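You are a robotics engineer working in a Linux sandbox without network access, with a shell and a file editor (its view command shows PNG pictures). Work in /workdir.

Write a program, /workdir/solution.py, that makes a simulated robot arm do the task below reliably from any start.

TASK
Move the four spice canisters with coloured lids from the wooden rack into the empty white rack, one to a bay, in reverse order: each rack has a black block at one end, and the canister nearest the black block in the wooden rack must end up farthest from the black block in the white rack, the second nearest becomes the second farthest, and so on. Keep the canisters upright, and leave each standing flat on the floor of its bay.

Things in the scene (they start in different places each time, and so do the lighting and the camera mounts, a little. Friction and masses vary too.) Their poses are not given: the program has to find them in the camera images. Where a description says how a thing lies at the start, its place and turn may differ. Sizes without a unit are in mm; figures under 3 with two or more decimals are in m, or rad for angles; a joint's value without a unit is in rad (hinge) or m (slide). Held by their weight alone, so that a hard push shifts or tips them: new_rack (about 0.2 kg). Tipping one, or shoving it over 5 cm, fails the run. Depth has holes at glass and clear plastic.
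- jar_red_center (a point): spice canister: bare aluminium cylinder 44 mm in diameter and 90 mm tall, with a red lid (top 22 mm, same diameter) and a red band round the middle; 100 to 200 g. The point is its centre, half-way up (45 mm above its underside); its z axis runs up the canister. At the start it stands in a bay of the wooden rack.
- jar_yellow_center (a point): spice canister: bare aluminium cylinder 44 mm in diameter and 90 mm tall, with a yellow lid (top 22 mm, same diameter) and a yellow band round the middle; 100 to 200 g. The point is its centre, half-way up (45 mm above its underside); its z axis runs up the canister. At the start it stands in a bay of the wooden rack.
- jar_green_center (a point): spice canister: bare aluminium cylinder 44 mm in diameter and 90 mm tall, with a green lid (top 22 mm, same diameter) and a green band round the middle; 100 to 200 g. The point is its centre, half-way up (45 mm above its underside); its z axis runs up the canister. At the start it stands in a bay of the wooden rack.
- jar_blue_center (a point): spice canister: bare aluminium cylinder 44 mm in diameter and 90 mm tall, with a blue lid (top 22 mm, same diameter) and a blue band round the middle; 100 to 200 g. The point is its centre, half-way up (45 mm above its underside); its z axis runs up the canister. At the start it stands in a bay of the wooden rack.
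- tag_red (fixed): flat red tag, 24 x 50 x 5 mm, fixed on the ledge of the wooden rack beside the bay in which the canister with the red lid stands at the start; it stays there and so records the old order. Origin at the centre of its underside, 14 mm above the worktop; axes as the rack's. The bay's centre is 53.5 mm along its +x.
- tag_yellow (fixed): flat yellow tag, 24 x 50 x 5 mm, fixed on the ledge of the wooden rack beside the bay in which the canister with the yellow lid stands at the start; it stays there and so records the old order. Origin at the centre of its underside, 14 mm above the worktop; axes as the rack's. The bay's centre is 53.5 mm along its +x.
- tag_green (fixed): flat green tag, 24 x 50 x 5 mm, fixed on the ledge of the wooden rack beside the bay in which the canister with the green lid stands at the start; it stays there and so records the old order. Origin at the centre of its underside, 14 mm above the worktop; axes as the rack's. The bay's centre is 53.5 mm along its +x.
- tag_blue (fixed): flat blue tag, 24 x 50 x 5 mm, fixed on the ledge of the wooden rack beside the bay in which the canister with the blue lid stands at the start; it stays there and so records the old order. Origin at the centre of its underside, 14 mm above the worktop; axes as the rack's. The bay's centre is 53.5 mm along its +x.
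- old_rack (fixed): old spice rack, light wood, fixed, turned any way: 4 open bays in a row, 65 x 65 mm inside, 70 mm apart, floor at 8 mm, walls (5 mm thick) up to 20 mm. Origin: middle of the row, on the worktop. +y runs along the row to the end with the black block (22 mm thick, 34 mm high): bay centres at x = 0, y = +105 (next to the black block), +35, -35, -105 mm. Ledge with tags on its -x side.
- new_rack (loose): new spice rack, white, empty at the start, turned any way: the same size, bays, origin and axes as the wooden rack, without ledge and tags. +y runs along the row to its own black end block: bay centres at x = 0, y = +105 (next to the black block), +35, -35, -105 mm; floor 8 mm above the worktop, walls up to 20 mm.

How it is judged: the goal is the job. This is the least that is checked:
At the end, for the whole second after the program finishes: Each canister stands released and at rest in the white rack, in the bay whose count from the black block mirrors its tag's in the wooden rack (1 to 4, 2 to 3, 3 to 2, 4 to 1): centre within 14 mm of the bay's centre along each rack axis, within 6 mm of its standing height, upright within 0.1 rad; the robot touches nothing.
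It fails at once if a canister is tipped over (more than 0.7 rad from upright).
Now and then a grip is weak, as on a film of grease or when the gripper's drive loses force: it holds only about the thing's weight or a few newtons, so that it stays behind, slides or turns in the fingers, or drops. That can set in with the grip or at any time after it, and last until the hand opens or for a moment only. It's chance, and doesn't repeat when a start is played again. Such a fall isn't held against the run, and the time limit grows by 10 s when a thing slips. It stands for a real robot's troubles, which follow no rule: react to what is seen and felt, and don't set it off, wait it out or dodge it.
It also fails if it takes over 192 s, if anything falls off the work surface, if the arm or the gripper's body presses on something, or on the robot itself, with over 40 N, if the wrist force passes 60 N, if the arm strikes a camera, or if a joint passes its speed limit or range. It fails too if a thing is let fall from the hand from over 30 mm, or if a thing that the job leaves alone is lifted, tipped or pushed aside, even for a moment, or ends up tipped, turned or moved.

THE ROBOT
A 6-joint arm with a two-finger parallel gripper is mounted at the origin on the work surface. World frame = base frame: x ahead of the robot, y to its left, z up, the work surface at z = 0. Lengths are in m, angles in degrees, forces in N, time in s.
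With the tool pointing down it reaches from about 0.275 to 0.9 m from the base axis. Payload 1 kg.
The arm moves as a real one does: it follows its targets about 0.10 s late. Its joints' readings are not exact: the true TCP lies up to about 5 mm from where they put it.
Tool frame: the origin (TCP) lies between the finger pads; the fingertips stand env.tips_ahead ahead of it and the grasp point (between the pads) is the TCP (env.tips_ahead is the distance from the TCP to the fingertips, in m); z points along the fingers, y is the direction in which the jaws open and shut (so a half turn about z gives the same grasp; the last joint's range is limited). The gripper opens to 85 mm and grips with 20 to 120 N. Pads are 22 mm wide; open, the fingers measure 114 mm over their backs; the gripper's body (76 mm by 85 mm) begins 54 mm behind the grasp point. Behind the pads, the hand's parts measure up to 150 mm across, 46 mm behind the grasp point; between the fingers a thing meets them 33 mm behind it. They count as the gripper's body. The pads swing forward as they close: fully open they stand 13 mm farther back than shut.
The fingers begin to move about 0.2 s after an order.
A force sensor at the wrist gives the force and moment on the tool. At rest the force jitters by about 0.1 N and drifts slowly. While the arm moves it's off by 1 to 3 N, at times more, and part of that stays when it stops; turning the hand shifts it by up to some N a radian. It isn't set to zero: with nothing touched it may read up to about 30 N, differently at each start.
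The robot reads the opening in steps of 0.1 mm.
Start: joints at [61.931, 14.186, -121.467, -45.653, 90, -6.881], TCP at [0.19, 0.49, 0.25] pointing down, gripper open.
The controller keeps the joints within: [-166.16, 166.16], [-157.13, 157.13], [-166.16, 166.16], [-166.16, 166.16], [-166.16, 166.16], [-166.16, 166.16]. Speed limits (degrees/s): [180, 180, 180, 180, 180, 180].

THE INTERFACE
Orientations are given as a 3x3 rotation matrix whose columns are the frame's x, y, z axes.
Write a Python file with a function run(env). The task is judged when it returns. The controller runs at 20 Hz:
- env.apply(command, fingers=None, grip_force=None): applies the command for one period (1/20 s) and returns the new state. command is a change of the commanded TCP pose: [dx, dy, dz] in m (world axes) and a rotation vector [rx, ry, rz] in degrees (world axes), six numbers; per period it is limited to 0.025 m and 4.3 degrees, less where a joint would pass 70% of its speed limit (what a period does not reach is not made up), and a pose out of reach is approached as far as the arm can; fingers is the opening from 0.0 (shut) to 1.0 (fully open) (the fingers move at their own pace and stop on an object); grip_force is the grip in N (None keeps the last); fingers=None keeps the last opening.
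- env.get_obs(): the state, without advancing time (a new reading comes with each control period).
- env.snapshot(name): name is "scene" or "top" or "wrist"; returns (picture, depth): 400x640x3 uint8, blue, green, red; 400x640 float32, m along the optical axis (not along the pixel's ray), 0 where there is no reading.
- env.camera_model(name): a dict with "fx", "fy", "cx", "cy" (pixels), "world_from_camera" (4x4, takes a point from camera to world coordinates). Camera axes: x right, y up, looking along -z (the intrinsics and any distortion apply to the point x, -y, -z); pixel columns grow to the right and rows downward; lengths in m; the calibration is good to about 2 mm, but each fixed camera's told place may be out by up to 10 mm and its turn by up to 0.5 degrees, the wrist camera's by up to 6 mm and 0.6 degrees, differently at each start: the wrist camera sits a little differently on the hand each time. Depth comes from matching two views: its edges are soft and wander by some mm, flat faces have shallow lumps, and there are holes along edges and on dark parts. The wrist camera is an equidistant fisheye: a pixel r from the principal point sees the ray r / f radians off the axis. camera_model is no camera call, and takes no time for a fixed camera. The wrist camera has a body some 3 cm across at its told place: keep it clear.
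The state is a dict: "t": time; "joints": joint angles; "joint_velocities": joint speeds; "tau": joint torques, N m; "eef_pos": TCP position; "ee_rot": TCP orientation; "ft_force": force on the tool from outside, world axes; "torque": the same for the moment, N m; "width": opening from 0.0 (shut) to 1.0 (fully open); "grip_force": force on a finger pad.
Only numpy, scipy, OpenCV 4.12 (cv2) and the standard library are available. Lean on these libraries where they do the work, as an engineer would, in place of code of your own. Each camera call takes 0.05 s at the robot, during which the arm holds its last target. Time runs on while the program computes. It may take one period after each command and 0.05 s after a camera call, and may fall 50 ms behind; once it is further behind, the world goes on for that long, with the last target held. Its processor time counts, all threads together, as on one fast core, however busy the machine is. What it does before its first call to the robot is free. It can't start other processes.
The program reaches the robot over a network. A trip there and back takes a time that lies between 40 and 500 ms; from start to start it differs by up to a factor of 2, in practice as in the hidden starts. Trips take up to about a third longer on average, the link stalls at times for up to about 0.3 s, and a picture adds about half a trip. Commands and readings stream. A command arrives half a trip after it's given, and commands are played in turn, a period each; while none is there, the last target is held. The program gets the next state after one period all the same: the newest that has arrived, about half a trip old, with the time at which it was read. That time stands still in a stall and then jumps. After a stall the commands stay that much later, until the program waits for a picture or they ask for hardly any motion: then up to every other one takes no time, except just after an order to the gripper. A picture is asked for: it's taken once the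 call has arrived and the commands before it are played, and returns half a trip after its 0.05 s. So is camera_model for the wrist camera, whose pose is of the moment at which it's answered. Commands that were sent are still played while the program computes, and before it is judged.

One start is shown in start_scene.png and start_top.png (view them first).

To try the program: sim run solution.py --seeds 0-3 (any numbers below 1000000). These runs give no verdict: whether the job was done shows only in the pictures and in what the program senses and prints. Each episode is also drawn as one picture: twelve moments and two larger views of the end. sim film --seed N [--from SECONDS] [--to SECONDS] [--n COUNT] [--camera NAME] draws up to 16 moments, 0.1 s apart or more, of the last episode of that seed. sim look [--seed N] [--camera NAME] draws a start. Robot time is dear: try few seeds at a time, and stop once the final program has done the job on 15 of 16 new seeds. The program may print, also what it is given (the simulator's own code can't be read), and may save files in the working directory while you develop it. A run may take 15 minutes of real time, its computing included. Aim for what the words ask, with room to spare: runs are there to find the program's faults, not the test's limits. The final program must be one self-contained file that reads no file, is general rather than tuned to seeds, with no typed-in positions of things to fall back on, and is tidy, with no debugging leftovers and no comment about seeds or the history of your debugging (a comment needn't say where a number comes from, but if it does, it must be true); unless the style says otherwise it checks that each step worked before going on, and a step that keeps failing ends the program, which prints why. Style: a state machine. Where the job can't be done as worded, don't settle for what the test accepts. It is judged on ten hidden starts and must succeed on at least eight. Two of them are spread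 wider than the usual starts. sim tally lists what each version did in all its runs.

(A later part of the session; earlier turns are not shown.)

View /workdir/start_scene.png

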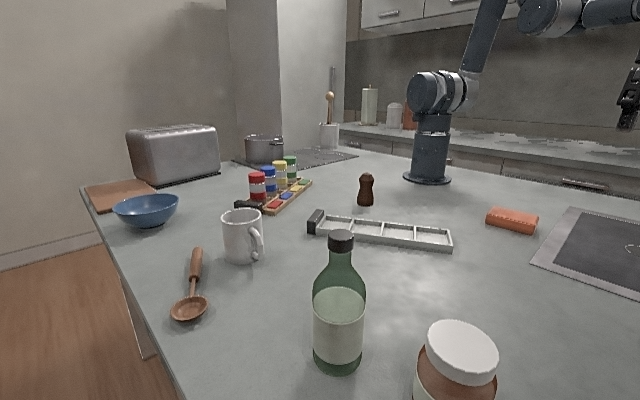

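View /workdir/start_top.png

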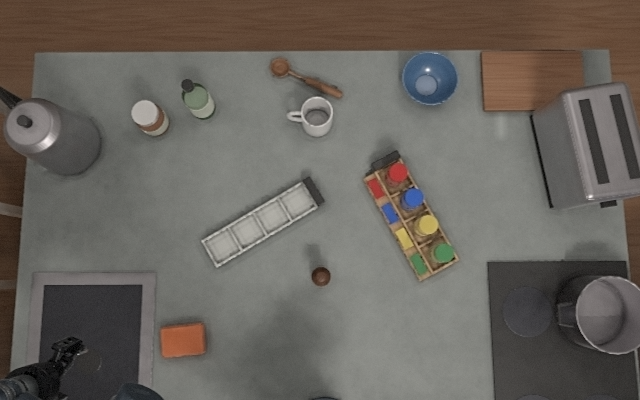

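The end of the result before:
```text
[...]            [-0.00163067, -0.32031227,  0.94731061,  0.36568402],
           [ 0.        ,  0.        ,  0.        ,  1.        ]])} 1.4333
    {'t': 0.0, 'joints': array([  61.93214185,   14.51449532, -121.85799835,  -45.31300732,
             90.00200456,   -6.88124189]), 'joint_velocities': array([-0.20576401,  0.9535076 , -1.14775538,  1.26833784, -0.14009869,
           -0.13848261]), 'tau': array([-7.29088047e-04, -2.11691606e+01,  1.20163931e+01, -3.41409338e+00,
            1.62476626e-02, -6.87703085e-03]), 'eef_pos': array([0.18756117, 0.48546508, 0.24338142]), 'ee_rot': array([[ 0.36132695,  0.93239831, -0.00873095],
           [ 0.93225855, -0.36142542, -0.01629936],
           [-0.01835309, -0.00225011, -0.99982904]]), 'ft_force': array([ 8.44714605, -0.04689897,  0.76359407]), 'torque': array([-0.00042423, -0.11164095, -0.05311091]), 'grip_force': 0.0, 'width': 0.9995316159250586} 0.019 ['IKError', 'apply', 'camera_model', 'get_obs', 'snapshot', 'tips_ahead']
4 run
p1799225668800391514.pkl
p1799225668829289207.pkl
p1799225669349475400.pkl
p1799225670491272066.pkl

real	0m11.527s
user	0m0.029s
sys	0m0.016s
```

```bash
cd /workdir; cat > v.py <<'E'
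import pickle,glob,numpy as np,cv2
fs=sorted(glob.glob('data/p*.pkl'))
def cloud(dep,m):
    v,u=np.mgrid[:400,:640]
    p=np.stack([(u-m['cx'])/m['fx']*dep,-(v-m['cy'])/m['fy']*dep,-dep],-1)
    T=m['world_from_camera'];return p@T[:3,:3].T+T[:3,3]
rows=[]
for f in fs[:2]:
    d=pickle.load(open(f,'rb'))
    im,dep,m=d['top'];P=cloud(dep,m)
    h=cv2.applyColorMap(np.clip((P[...,2]+.02)/.14*255,0,255).astype('u1'),cv2.COLORMAP_TURBO);h[dep==0]=0
    rows.append(np.hstack([im,h]))
    print(np.median(P[150:350,200:500,2]))
    o=d['obs'];T=d['wrist'][2]['world_from_camera'];print(o['ee_rot'].T@T[:3,:3],o['ee_rot'].T@(T[:3,3]-o['eef_pos']))
im,dep,m=d['wrist']
v,u=np.mgrid[:400,:640];x=(u-m['cx'])/m['fx'];y=(v-m['cy'])/m['fy'];r=np.hypot(x,y);s=np.tan(r)/r
p=np.stack([x*s*dep,-y*s*dep,-dep],-1);T=m['world_from_camera'];P=p@T[:3,:3].T+T[:3,3]
h=cv2.applyColorMap(np.clip((P[...,2]+.02)/.07*255,0,255).astype('u1'),cv2.COLORMAP_TURBO);h[dep==0]=0
rows.append(np.hstack([im,h]))
cv2.imwrite('m.png',np.vstack(rows))
E
python3 v.py
```

View /workdir/m.png

```text
0.006778816922301867
[[ 9.59151849e-04  9.53050504e-01  3.02809869e-01]
 [ 9.99999338e-01 -7.21608513e-04 -8.96344155e-04]
 [-6.35751070e-04  3.02810528e-01 -9.53050565e-01]] [ 0.07704678 -0.00422866 -0.12374293]
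-0.009785308592109465
[[ 9.56831071e-04  9.52974729e-01  3.03048264e-01]
 [ 9.99999356e-01 -7.26712465e-04 -8.72111383e-04]
 [-6.10871158e-04  3.03048903e-01 -9.52974810e-01]] [ 0.07700327 -0.00423587 -0.12364387]
```

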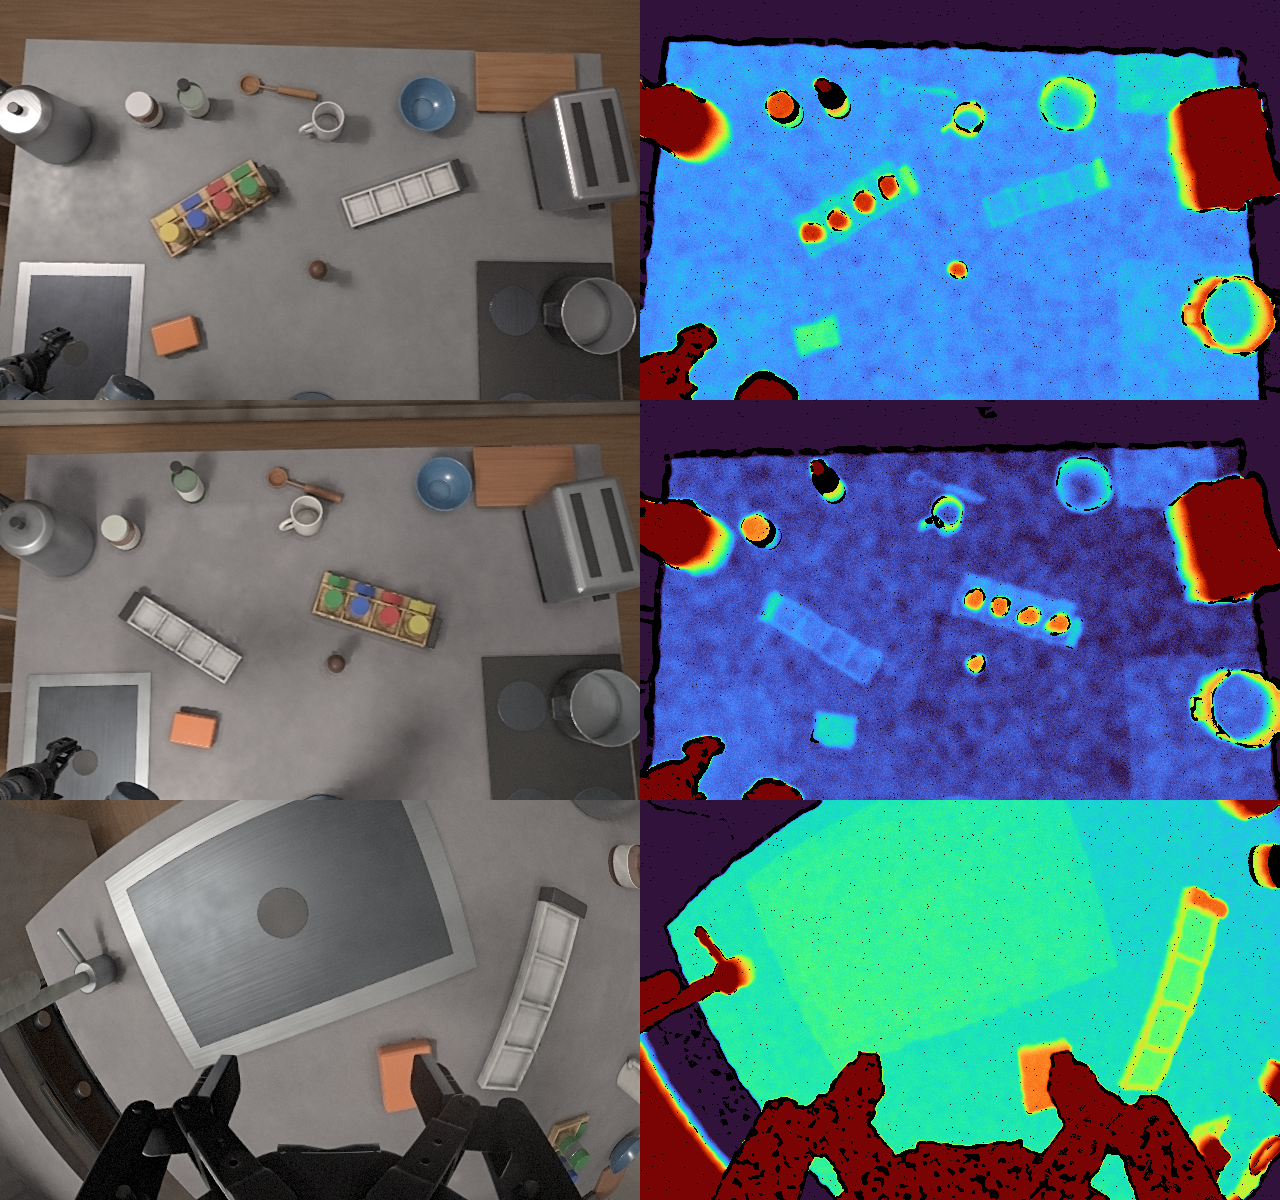

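```bash
cd /workdir; cat > v2.py <<'E'
import pickle,glob,numpy as np,cv2
fs=sorted(glob.glob('data/p*.pkl'))
from v import cloud
rows=[]
for f in fs:
    d=pickle.load(open(f,'rb'))
    im,dep,m=d['top'];P=cloud(dep,m)
    ok=(dep>0)&(abs(P[...,2])<.03)
    Q=P[ok][::7];w=np.ones(len(Q),bool)
    for t in (.01,.006,.004,.004):
        c=np.linalg.lstsq(np.c_[Q[w,:2],np.ones(w.sum())],Q[w,2],rcond=None)[0];r=Q[:,2]-np.c_[Q[:,:2],np.ones(len(Q))]@c;w=abs(r)<t
    print(c,r[w].std())
    h=P[...,2]-P[...,:2]@c[:2]-c[2];h[dep==0]=-1
    hsv=cv2.cvtColor(im,cv2.COLOR_BGR2HSV)
    n,l,s,cen=cv2.connectedComponentsWithStats((h>.05).astype('u1'))
    for i in range(1,n):
        if s[i,4]>40:
            k=l==i;print('  ',s[i,4],np.median(P[k],0)[:2].round(3),np.percentile(h[k],[50,90,99]).round(3),np.median(hsv[k],0))
    rows.append(cv2.resize(im[130:300,100:500],None,fx=2,fy=2,interpolation=cv2.INTER_CUBIC))
cv2.imwrite('m.png',np.vstack([np.hstack(rows[:2]),np.hstack(rows[2:])]))
E
python3 v2.py
```

```text
0.006778816922301867
[[ 9.59151849e-04  9.53050504e-01  3.02809869e-01]
 [ 9.99999338e-01 -7.21608513e-04 -8.96344155e-04]
 [-6.35751070e-04  3.02810528e-01 -9.53050565e-01]] [ 0.07704678 -0.00422866 -0.12374293]
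-0.009785308592109465
[[ 9.56831071e-04  9.52974729e-01  3.03048264e-01]
 [ 9.99999356e-01 -7.26712465e-04 -8.72111383e-04]
 [-6.10871158e-04  3.03048903e-01 -9.52974810e-01]] [ 0.07700327 -0.00423587 -0.12364387]
[0.00110821 0.00040434 0.00654894] 0.0021096158165186552
   4615 [0.695 0.608] [0.169 0.189 0.205] [ 5.  8. 99.]
   133 [0.781 0.299] [0.165 0.17  0.173] [12. 19. 68.]
   10223 [ 0.653 -0.585] [0.176 0.182 0.185] [ 8. 11. 88.]
   546 [0.759 0.417] [0.088 0.091 0.094] [ 12.  15. 209.]
   102 [0.757 0.287] [0.062 0.072 0.076] [ 17.  23. 109.]
   141 [ 0.77  -0.036] [0.059 0.064 0.069] [ 11.  16. 128.]
   82 [ 0.713 -0.012] [0.058 0.062 0.066] [ 11.   15.  145.5]
   286 [0.568 0.155] [0.092 0.098 0.1  ] [ 59.  84. 137.]
   336 [0.53 0.21] [0.091 0.098 0.101] [  2.  130.  173.5]
   311 [0.487 0.269] [0.091 0.1   0.103] [114. 111. 156.]
   373 [0.459 0.327] [0.089 0.099 0.102] [ 21. 121. 207.]
   206 [ 0.38  -0.006] [0.081 0.091 0.093] [ 9. 93. 85.]
   2156 [ 0.281 -0.632] [0.074 0.089 0.095] [ 8. 10. 80.]
   2598 [0.217 0.464] [0.392 0.462 0.475] [108.  13.  44.]
   800 [0.201 0.282] [0.473 0.49  0.492] [108.  29.  56.]
[-0.00550581  0.00522193 -0.00696122] 0.0021310711415614544
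   124 [0.826 0.322] [0.165 0.172 0.175] [18. 21. 66.]
   10295 [ 0.639 -0.578] [0.177 0.183 0.186] [15.  6. 90.]
   141 [0.803 0.306] [0.065 0.075 0.077] [ 16.  17. 160.]
   138 [0.777 0.032] [0.06  0.067 0.071] [ 18.  22. 176.]
   4452 [0.678 0.621] [0.173 0.189 0.203] [ 15.   5. 100.]
   572 [0.711 0.489] [0.09  0.095 0.098] [ 28.  19. 191.]
   75 [0.714 0.023] [0.058 0.064 0.065] [ 16.  21. 172.]
   285 [ 0.526 -0.028] [0.092 0.098 0.101] [ 59.  88. 138.]
   247 [ 0.51  -0.085] [0.095 0.1   0.103] [112. 126. 163.]
   305 [ 0.486 -0.155] [0.09  0.098 0.101] [  2. 143. 172.]
   323 [ 0.467 -0.221] [0.091 0.099 0.103] [ 25. 118. 178.]
   194 [ 0.381 -0.028] [0.083 0.091 0.095] [10.  80.  88.5]
   798 [ 0.284 -0.554] [0.076 0.09  0.094] [15.  7. 51.]
   1056 [ 0.244 -0.693] [0.072 0.086 0.092] [100.   5.  93.]
   2154 [0.205 0.476] [0.394 0.461 0.473] [ 0.  9. 38.]
   639 [0.19  0.293] [0.46  0.486 0.49 ] [105.  36.  48.]
[-0.00394483 -0.00654576  0.00568283] 0.0021228036482395336
   4638 [0.689 0.601] [0.17  0.189 0.206] [143.  10.  93.]
   190 [0.822 0.129] [0.062 0.068 0.073] [ 18.  32. 108.]
   108 [0.764 0.321] [0.166 0.171 0.173] [ 23.   12.  118.5]
   9839 [ 0.657 -0.584] [0.177 0.182 0.185] [140.  11.  84.]
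   161 [0.761 0.108] [0.058 0.065 0.069] [ 18.  21. 112.]
   465 [0.728 0.476] [0.088 0.093 0.096] [ 22.  15. 216.]
   87 [0.748 0.306] [0.057 0.065 0.068] [ 24.  11. 118.]
   291 [ 0.57  -0.212] [0.087 0.094 0.098] [ 62.  98. 132.]
   252 [ 0.536 -0.154] [0.091 0.098 0.101] [ 21. 133. 179.]
   276 [ 0.506 -0.093] [0.089 0.098 0.101] [113. 119. 132.]
   258 [ 0.466 -0.029] [0.092 0.1   0.102] [  1. 145. 159.]
   207 [0.344 0.031] [0.081 0.091 0.094] [ 9. 91. 80.]
   914 [ 0.291 -0.571] [0.075 0.092 0.097] [135.  12.  40.]
   876 [ 0.236 -0.702] [0.065 0.084 0.091] [162.   16.5  73. ]
   3308 [0.201 0.456] [0.441 0.481 0.494] [105.  21.  58.]
   1435 [0.192 0.274] [0.482 0.491 0.494] [105.  31.  77.]
[-0.00422816  0.00109456  0.00545621] 0.002119781747497144
   10663 [ 0.653 -0.583] [0.177 0.182 0.184] [10.  6. 92.]
   95 [0.771 0.35 ] [0.162 0.168 0.172] [30. 18. 57.]
   164 [0.806 0.009] [0.063 0.07  0.073] [ 23.  21. 159.]
   4278 [0.693 0.601] [0.162 0.189 0.208] [ 15.   5. 104.]
   114 [0.749 0.338] [0.062 0.073 0.078] [ 23.   15.  141.5]
   529 [0.723 0.449] [0.089 0.093 0.096] [ 16.  14. 192.]
   143 [0.743 0.014] [0.06  0.068 0.07 ] [ 25.  17. 155.]
   268 [0.453 0.136] [0.091 0.097 0.101] [  1. 147. 181.]
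   339 [0.447 0.211] [0.091 0.097 0.1  ] [ 60.  85. 143.]
   342 [0.44  0.275] [0.09  0.097 0.1  ] [ 24. 122. 206.]
   372 [0.432 0.347] [0.09  0.097 0.1  ] [113.  100.  165.5]
   233 [0.389 0.016] [0.082 0.089 0.092] [ 10. 104.  76.]
   2058 [ 0.281 -0.645] [0.073 0.089 0.095] [120.   5.  81.]
   1830 [0.219 0.465] [0.373 0.417 0.456] [15.  7. 33.]
   487 [0.208 0.29 ] [0.449 0.478 0.484] [30.  5. 56.]
```

```bash
cd /workdir; cat > per.py <<'E'
import cv2
import numpy as np
from scipy import ndimage, optimize
from scipy.spatial.transform import Rotation

def rot2(a):
    return np.array([[np.cos(a), -np.sin(a)], [np.sin(a), np.cos(a)]])

class View:
    def __init__(self, picture, depth, model, pose, fisheye):
        v, u = np.mgrid[:depth.shape[0], :depth.shape[1]].astype(np.float32)
        x, y = (u - model["cx"]) / model["fx"], (v - model["cy"]) / model["fy"]
        ok = depth > 0
        if fisheye:
            r = np.maximum(np.hypot(x, y), 1e-6)
            ok &= r < 1.05
            x, y = x * np.tan(r) / r, y * np.tan(r) / r
        local = np.stack([x * depth, -y * depth, -depth], -1)[ok]
        pose = pose.copy()
        sample = local[::23] @ pose[:3, :3].T + pose[:3, 3]
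        sample = sample[(np.abs(sample[:, 2]) < 0.03)&(np.linalg.norm(sample[:,:2]-pose[:2,3],axis=1)<(0.35 if fisheye else .5))]
        A = np.c_[sample[:, :2] - pose[:2, 3], np.ones(len(sample))]
        plane = np.array([0, 0, np.median(sample[:, 2])])
        for band in (0.008, 0.005, 0.003, 0.003):
            keep = np.abs(A @ plane - sample[:, 2]) < band
            plane = np.linalg.lstsq(A[keep], sample[keep, 2], rcond=None)[0]
        self.plane=plane
        pose[:3, :3] = Rotation.from_rotvec([-plane[1], plane[0], 0]).as_matrix() @ pose[:3, :3]
        pose[2, 3] -= plane[2]
        self.pose=pose
        self.points = local @ pose[:3, :3].T + pose[:3, 3]
        self.hsv = cv2.cvtColor(picture, cv2.COLOR_BGR2HSV)[ok]
        self.ok=ok
E
cat > probe2.py <<'E'
import numpy as np, pickle, time, os, sys
sys.path.insert(0,'/workdir')
from per import *
HUE=dict(red=0,yellow=24,green=62,blue=113)
def down(a):
    c,s=np.cos(a),np.sin(a);return np.array([[c,s,0],[s,-c,0],[0,0,-1.]])
def run(env):
    log=[];snaps=[]
    def ap(c,f=None,g=None):
        o=env.apply(c,fingers=f,grip_force=g);log.append((np.array(c),f,o));return o
    def wait(n,f=None,g=None):
        for i in range(n):o=ap(np.zeros(6),f,g)
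        return o
    def snap(n,tag):
        im,d=env.snapshot(n);m=env.camera_model(n);o=wait(1);snaps.append((tag,n,im,d,m,o));return View(im,d,m,m['world_from_camera'],n=='wrist')
    def yaw(o):
        j=o['joints'];return np.radians(j[0]-j[5])
    def move(p,a,v=.25):
      for it in range(2):
        o=env.get_obs();dp=np.array(p)-o['eef_pos'];da=a-yaw(o)
        tilt=Rotation.from_matrix(down(yaw(o))@o['ee_rot'].T).as_rotvec()
        n=int(max(np.linalg.norm(dp)/v*1.6,abs(da)/1.2*1.6,.3)*20)
        s=np.diff((1-np.cos(np.linspace(0,np.pi,n+1)))/2)
        for k in s:ap(np.r_[dp*k,np.degrees(np.array([0,0,da])+tilt)*k])
        o=wait(14)
        print('move',np.round(p,3),np.round((o['eef_pos']-p)*1e3,1),np.degrees(Rotation.from_matrix(down(a)@o['ee_rot'].T).as_rotvec()).round(2),o['ft_force'].round(1),o['t'])
    wait(10)
    v=snap('top','top')
    def lids(v):
        r={}
        for c,h in HUE.items():
            k=(abs((v.hsv[:,0].astype(int)-h+90)%180-90)<(5 if c=='red' else 10))&(v.hsv[:,1]>75)&(abs(v.points[:,2]-.098)<.006)
            if k.sum()>20:
                q=v.points[k];m=np.median(q,0);q=q[np.linalg.norm(q-m,axis=1)<.03];r[c]=q.mean(0)
        print({c:(p*1e3).round(1) for c,p in r.items()},v.plane)
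        return r
    L=lids(v);P=np.array(list(L.values()));c=P.mean(0);d=np.linalg.svd(P-c)[2][0];a=np.arctan2(d[1],d[0])
    az=np.arctan2(c[1],c[0]);a=az+(a-az+np.pi/2)%np.pi-np.pi/2
    for b in (az+np.pi/2,az,az-np.pi/2):
        move([c[0]-.03*np.cos(b),c[1]-.03*np.sin(b),.22],b);L=lids(snap('wrist','look'))
    p=L['red']
    move([p[0],p[1],.15],a);wait(10,.8);p=lids(snap('wrist','hover'))['red']
    move([p[0],p[1],.073],a,.1);snap('wrist','pre')
    o=wait(25,0,40);print(o['width'],o['grip_force']);snap('wrist','grip')
    move([p[0],p[1],.13],a,.1);snap('wrist','held')
    move([p[0],p[1],.078],a,.1)
    for i in range(8):
        ap([0,0,-.001,0,0,0]);o=wait(10);print(o['eef_pos'][2],o['ft_force'],o['width'],o['grip_force'])
        if i==0:f0=o['ft_force'][2]
        if o['ft_force'][2]-f0>8:break
    wait(20,.8)
    move([p[0],p[1],.2],a)
    k=(v.hsv[:,1]<40)&(abs(v.points[:,2]-.014)<.006)&(v.hsv[:,2]>170)&(abs(v.points[:,1])<.42)&(v.points[:,0]<.7)&(v.points[:,0]>.36)
    c=np.median(v.points[k],0)
    for b in (0,np.pi/2):
        move([c[0]-.03*np.cos(b),c[1]-.03*np.sin(b),.2],b);snap('wrist','new')
    pickle.dump((log,snaps),open(f'data/q{time.time_ns()}.pkl','wb'))
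E
sim run probe2.py --seeds 1
```

```text
seed 1: ran (52.83 s, 0.11 s of it while the program computed)
  peaks (forces smoothed over 0.04 s; joint_speed as a share of its limit): {'wrist_N': 10.56, 'joint_speed': 0.4}
  printed:
    {'red': array([ 490. , -161.4,   96.6]), 'yellow': array([ 469.6, -228.8,   98. ]), 'green': array([531.9, -37. ,  97. ]), 'blue': array([514. , -93.8,  97.4])} [-0.00282632  0.00663105 -0.0097395 ]
    move [ 0.494 -0.159  0.22 ] [2.2 4.2 7. ] [-0.98  0.45 -0.01] [  2.5 -16.9  -7.6] 6.0833
    move [ 0.494 -0.159  0.22 ] [ 0.1 -0.2 -0.2] [-0.02 -0.02  0.02] [  3.3 -16.7  -7.9] 7.0667
    {'red': array([ 495.2, -162.1,   97.3]), 'yellow': array([ 474.3, -226.2,   97.1]), 'green': array([536.1, -36.6,  97.4]), 'blue': array([517.5, -95.9,  97.2])} [-0.00515538  0.00012705  0.00246287]
    move [ 0.472 -0.123  0.22 ] [ 0.  -0.1  0.2] [ 0.03 -0.   -0.  ] [  2.6 -16.9  -7.8] 10.475
    move [ 0.472 -0.123  0.22 ] [0.1 0.  0.3] [ 0.04  0.02 -0.01] [  2.6 -17.1  -7.9] 11.475
    {'red': array([ 496.9, -159.9,   97.3]), 'yellow': array([ 476.3, -223.7,   97.3]), 'green': array([537.6, -33.9,  97.2]), 'blue': array([519.2, -93.4,  97.2])} [-0.00503079  0.00593173  0.00203699]
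    move [ 0.509 -0.101  0.22 ] [-0.1  0.  -0.3] [-0.03  0.01  0.01] [  2.4 -16.   -8.1] 14.8917
    move [ 0.509 -0.101  0.22 ] [ 0.1  0.1 -0.2] [-0.04 -0.02 -0.  ] [  2.1 -16.2  -8.2] 15.8917
    {'red': array([ 499.6, -161.4,   97.3]), 'yellow': array([ 478.9, -225.2,   97.3]), 'green': array([540. , -36.3,  97.1]), 'blue': array([521.5, -94.7,  97.3])} [-6.09946523e-05  4.89871384e-03  2.17340518e-03]
    move [ 0.5   -0.161  0.15 ] [ 0.  -0.2  0.2] [ 0.01  0.01 -0.01] [  2.9 -16.9  -8.1] 21.3417
    move [ 0.5   -0.161  0.15 ] [-0.   0.  -0.1] [-0.03  0.01 -0.  ] [  3.1 -16.8  -7.7] 22.3417
    {'red': array([ 495.6, -161.8,   97.2]), 'yellow': array([ 474.9, -225.2,   97. ]), 'green': array([534.6, -42.1,  97.3]), 'blue': array([517.7, -96.1,  97.2])} [-0.00532538  0.0004705   0.00219426]
    move [ 0.496 -0.162  0.073] [0.2 0.2 0.2] [-0.02  0.05 -0.02] [  2.9 -16.7  -7.7] 25.3667
    move [ 0.496 -0.162  0.073] [-0.  -0.2  0.1] [0.04 0.   0.  ] [  3.3 -16.7  -8.1] 26.3583
    0.5062060889929743 41.218332052230835
    move [ 0.496 -0.162  0.13 ] [-0.6  0.1 -0.6] [-0.04 -0.14  0.  ] [  2.9 -16.3  -9.4] 30.55
    move [ 0.496 -0.162  0.13 ] [ 0.   0.1 -0.1] [-0.04 -0.01  0.  ] [  2.9 -16.8  -9.6] 31.5417
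    move [ 0.496 -0.162  0.078] [0.2 0.  0.1] [-0.02  0.04  0.02] [  2.7 -17.2  -9.3] 33.6833
    move [ 0.496 -0.162  0.078] [ 0.   0.1 -0. ] [ 0.04 -0.   -0.01] [  2.8 -17.   -9.1] 34.7
    0.07699383351594939 [  2.71574014 -16.65274882  -9.01526618] 0.5062060889929743 40.93018054962158
    0.07577362691644049 [  2.57179202 -17.04122984  -8.80667673] 0.5062060889929743 40.9298175573349
    0.07485451030550572 [  2.51284956 -17.07551378  -9.06088427] 0.5062060889929743 40.930137634277344
    0.07372440255371406 [  2.76143423 -17.27636629  -9.04785255] 0.5062060889929743 40.93067407608032
    0.07328291100945626 [  2.0529746  -16.58127181  -5.81342089] 0.5062060889929743 41.1155891418457
    0.07326292474638134 [  0.1400013  -15.23099808   2.30357381] 0.5062060889929743 41.90255105495453
    move [ 0.496 -0.162  0.2  ] [-0.2  0.2 -0.3] [ 0.   -0.08 -0.03] [  2.8 -16.8  -7.8] 40.5
    move [ 0.496 -0.162  0.2  ] [0.3 0.2 0.5] [-0.02  0.03  0.  ] [  3.1 -16.8  -7.5] 41.5
    move [0.414 0.312 0.2  ] [ 0.1 -0.5  0.3] [ 0.05 -0.    0.06] [  2.  -17.   -7.5] 45.2417
    move [0.414 0.312 0.2  ] [-0.2 -0.2 -0.4] [ 0.1  -0.06  0.01] [  2.1 -17.5  -7.6] 46.25
    move [0.444 0.282 0.2  ] [0.1 0.2 0.2] [-0.04  0.05 -0.02] [  2.9 -16.9  -7.6] 49.675
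    move [0.444 0.282 0.2  ] [-0.1 -0.1 -0.1] [-0.   -0.05  0.01] [  2.8 -17.   -7.1] 50.6917
seed 1 drawn, picture: /workdir/pics/film_5_1.png
1 run
```

```bash
cd /workdir; cat > v3.py <<'E'
import pickle,glob,numpy as np,cv2
from per import *
log,snaps=pickle.load(open(sorted(glob.glob('data/q*'))[-1],'rb'))
rows=[]
for tag,n,im,d,m,o in snaps[1:]:
    T=m['world_from_camera']
    print(tag,(o['ee_rot'].T@(T[:3,3]-o['eef_pos'])).round(4))
    v=View(im,d,m,T,True);H=np.zeros((400,640));H[v.ok]=v.points[:,2]
    h=cv2.applyColorMap(np.clip((H+.005)/(.04 if tag=='new' else .17)*255,0,255).astype('u1'),cv2.COLORMAP_TURBO);h[~v.ok]=0
    rows.append(np.hstack([im,h]))
cv2.imwrite('m.png',np.vstack([rows[i] for i in (0,1,3)]));cv2.imwrite('m2.png',np.vstack([rows[i] for i in (4,6,7,8)]))
for c,f,o in log[:75:2]:print(o['t'],c[:3].round(4),o['eef_pos'].round(4))
for c,f,o in log:
    if f==0:print(o['t'],o['width'],o['grip_force'],o['ft_force'].round(1))
E
python3 v3.py
```

View /workdir/m.png

View /workdir/m2.png

View /workdir/pics/film_5_1.png

```text
look [ 0.077  -0.0042 -0.1238]
look [ 0.077  -0.0043 -0.1238]
look [ 0.077  -0.0042 -0.1238]
hover [ 0.077  -0.0043 -0.1238]
pre [ 0.077  -0.0042 -0.1238]
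grip [ 0.077  -0.0042 -0.1238]
held [ 0.077  -0.0043 -0.1236]
new [ 0.077  -0.0042 -0.1237]
new [ 0.077  -0.0042 -0.1238]
0.0 [0. 0. 0.] [0.1876 0.4855 0.2434]
0.05 [0. 0. 0.] [0.1874 0.4852 0.2429]
0.1583 [0. 0. 0.] [0.1876 0.4855 0.2434]
0.2583 [0. 0. 0.] [0.1876 0.4855 0.2435]
0.3417 [0. 0. 0.] [0.1875 0.4853 0.2432]
0.825 [0. 0. 0.] [0.1875 0.4854 0.2433]
0.9167 [ 0.0003 -0.0006 -0.    ] [0.1876 0.4855 0.2434]
1.0083 [ 0.0006 -0.0013 -0.    ] [0.1875 0.4854 0.2433]
1.1167 [ 0.001  -0.0021 -0.0001] [0.1876 0.4854 0.2434]
1.225 [ 0.0014 -0.0028 -0.0001] [0.1876 0.4854 0.2435]
1.3167 [ 0.0017 -0.0036 -0.0001] [0.1896 0.4853 0.2464]
1.4 [ 0.002  -0.0043 -0.0002] [0.1913 0.4835 0.2479]
1.525 [ 0.0024 -0.005  -0.0002] [0.1946 0.4774 0.2487]
1.625 [ 0.0027 -0.0057 -0.0002] [0.1981 0.4709 0.2491]
1.725 [ 0.003  -0.0063 -0.0002] [0.2015 0.4642 0.2492]
1.8167 [ 0.0033 -0.0069 -0.0003] [0.2056 0.456  0.2491]
1.925 [ 0.0036 -0.0075 -0.0003] [0.2111 0.4445 0.2487]
2.025 [ 0.0038 -0.0081 -0.0003] [0.2168 0.4326 0.2484]
2.125 [ 0.0041 -0.0086 -0.0003] [0.2232 0.4193 0.248 ]
2.225 [ 0.0043 -0.009  -0.0003] [0.2301 0.4049 0.2475]
2.325 [ 0.0045 -0.0095 -0.0003] [0.2375 0.3894 0.2471]
2.425 [ 0.0047 -0.0099 -0.0004] [0.2454 0.3727 0.2466]
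2.525 [ 0.0048 -0.0102 -0.0004] [0.2538 0.3551 0.246 ]
2.625 [ 0.005  -0.0105 -0.0004] [0.2626 0.3366 0.2455]
2.725 [ 0.0051 -0.0107 -0.0004] [0.2718 0.3173 0.2449]
2.825 [ 0.0052 -0.0109 -0.0004] [0.2812 0.2973 0.2442]
2.925 [ 0.0052 -0.011  -0.0004] [0.291  0.2767 0.2435]
3.0167 [ 0.0053 -0.0111 -0.0004] [0.3002 0.2573 0.2429]
3.125 [ 0.0053 -0.0111 -0.0004] [0.3113 0.234  0.2421]
3.225 [ 0.0053 -0.0111 -0.0004] [0.3217 0.2121 0.2413]
3.3167 [ 0.0052 -0.011  -0.0004] [0.3313 0.1918 0.2406]
3.4083 [ 0.0052 -0.0109 -0.0004] [0.3409 0.1715 0.2399]
3.525 [ 0.0051 -0.0107 -0.0004] [0.3534 0.1456 0.2403]
3.625 [ 0.005  -0.0105 -0.0004] [0.3622 0.1231 0.2384]
3.7167 [ 0.0048 -0.0102 -0.0004] [0.3711 0.103  0.2372]
3.8333 [ 0.0047 -0.0099 -0.0004] [0.3832 0.0779 0.2365]
3.9167 [ 0.0045 -0.0095 -0.0003] [0.3916 0.0604 0.2358]
4.025 [ 0.0043 -0.009  -0.0003] [0.4022 0.038  0.235 ]
27.1333 0.7998829039812646 0.0 [  3.2 -17.   -7.9]
27.1833 0.7998829039812646 0.0 [  2.9 -17.1  -8. ]
27.25 0.7998829039812646 0.0 [  2.9 -17.   -7.8]
27.2917 0.7998829039812646 0.0 [  3.2 -16.9  -8.1]
27.35 0.7998829039812646 0.0 [  3.  -17.1  -7.6]
27.3917 0.7998829039812646 0.0 [  2.9 -17.   -8.1]
27.4333 0.7998829039812646 0.0 [  2.9 -17.1  -8. ]
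27.5 0.7998829039812646 0.0 [  2.8 -16.9  -8. ]
27.5167 0.7934426229508197 0.0 [  3.1 -17.1  -7.9]
27.5833 0.6903981264637002 0.0 [  2.9 -17.   -8. ]
27.6417 0.5886416861826698 0.0 [  3.  -16.9  -8.2]
27.6917 0.5062060889929743 41.625216007232666 [ -0.6 -14.9   3.1]
27.7333 0.5062060889929743 41.30541443824768 [  1.7 -16.5  -2.8]
27.8 0.5062060889929743 41.249141693115234 [  1.9 -16.3  -2.7]
27.8333 0.5062060889929743 41.23261570930481 [  2.6 -16.5  -5.1]
27.875 0.5062060889929743 41.215635538101196 [  2.2 -16.4  -4.1]
27.95 0.5062060889929743 41.22040092945099 [  2.2 -16.4  -4.4]
28.0 0.5062060889929743 41.217718720436096 [  2.2 -16.5  -3.9]
28.0417 0.5062060889929743 41.21782958507538 [  2.4 -16.4  -4.1]
28.0917 0.5062060889929743 41.218382120132446 [  2.3 -16.4  -4. ]
28.1417 0.5062060889929743 41.21880054473877 [  2.5 -16.7  -4.1]
28.1917 0.5062060889929743 41.218820214271545 [  2.5 -16.2  -4.1]
28.2417 0.5062060889929743 41.218995451927185 [  2.3 -16.5  -4.1]
28.2917 0.5062060889929743 41.21825695037842 [  2.6 -16.7  -3.9]
28.3417 0.5062060889929743 41.218332052230835 [  2.6 -16.5  -4.2]
```

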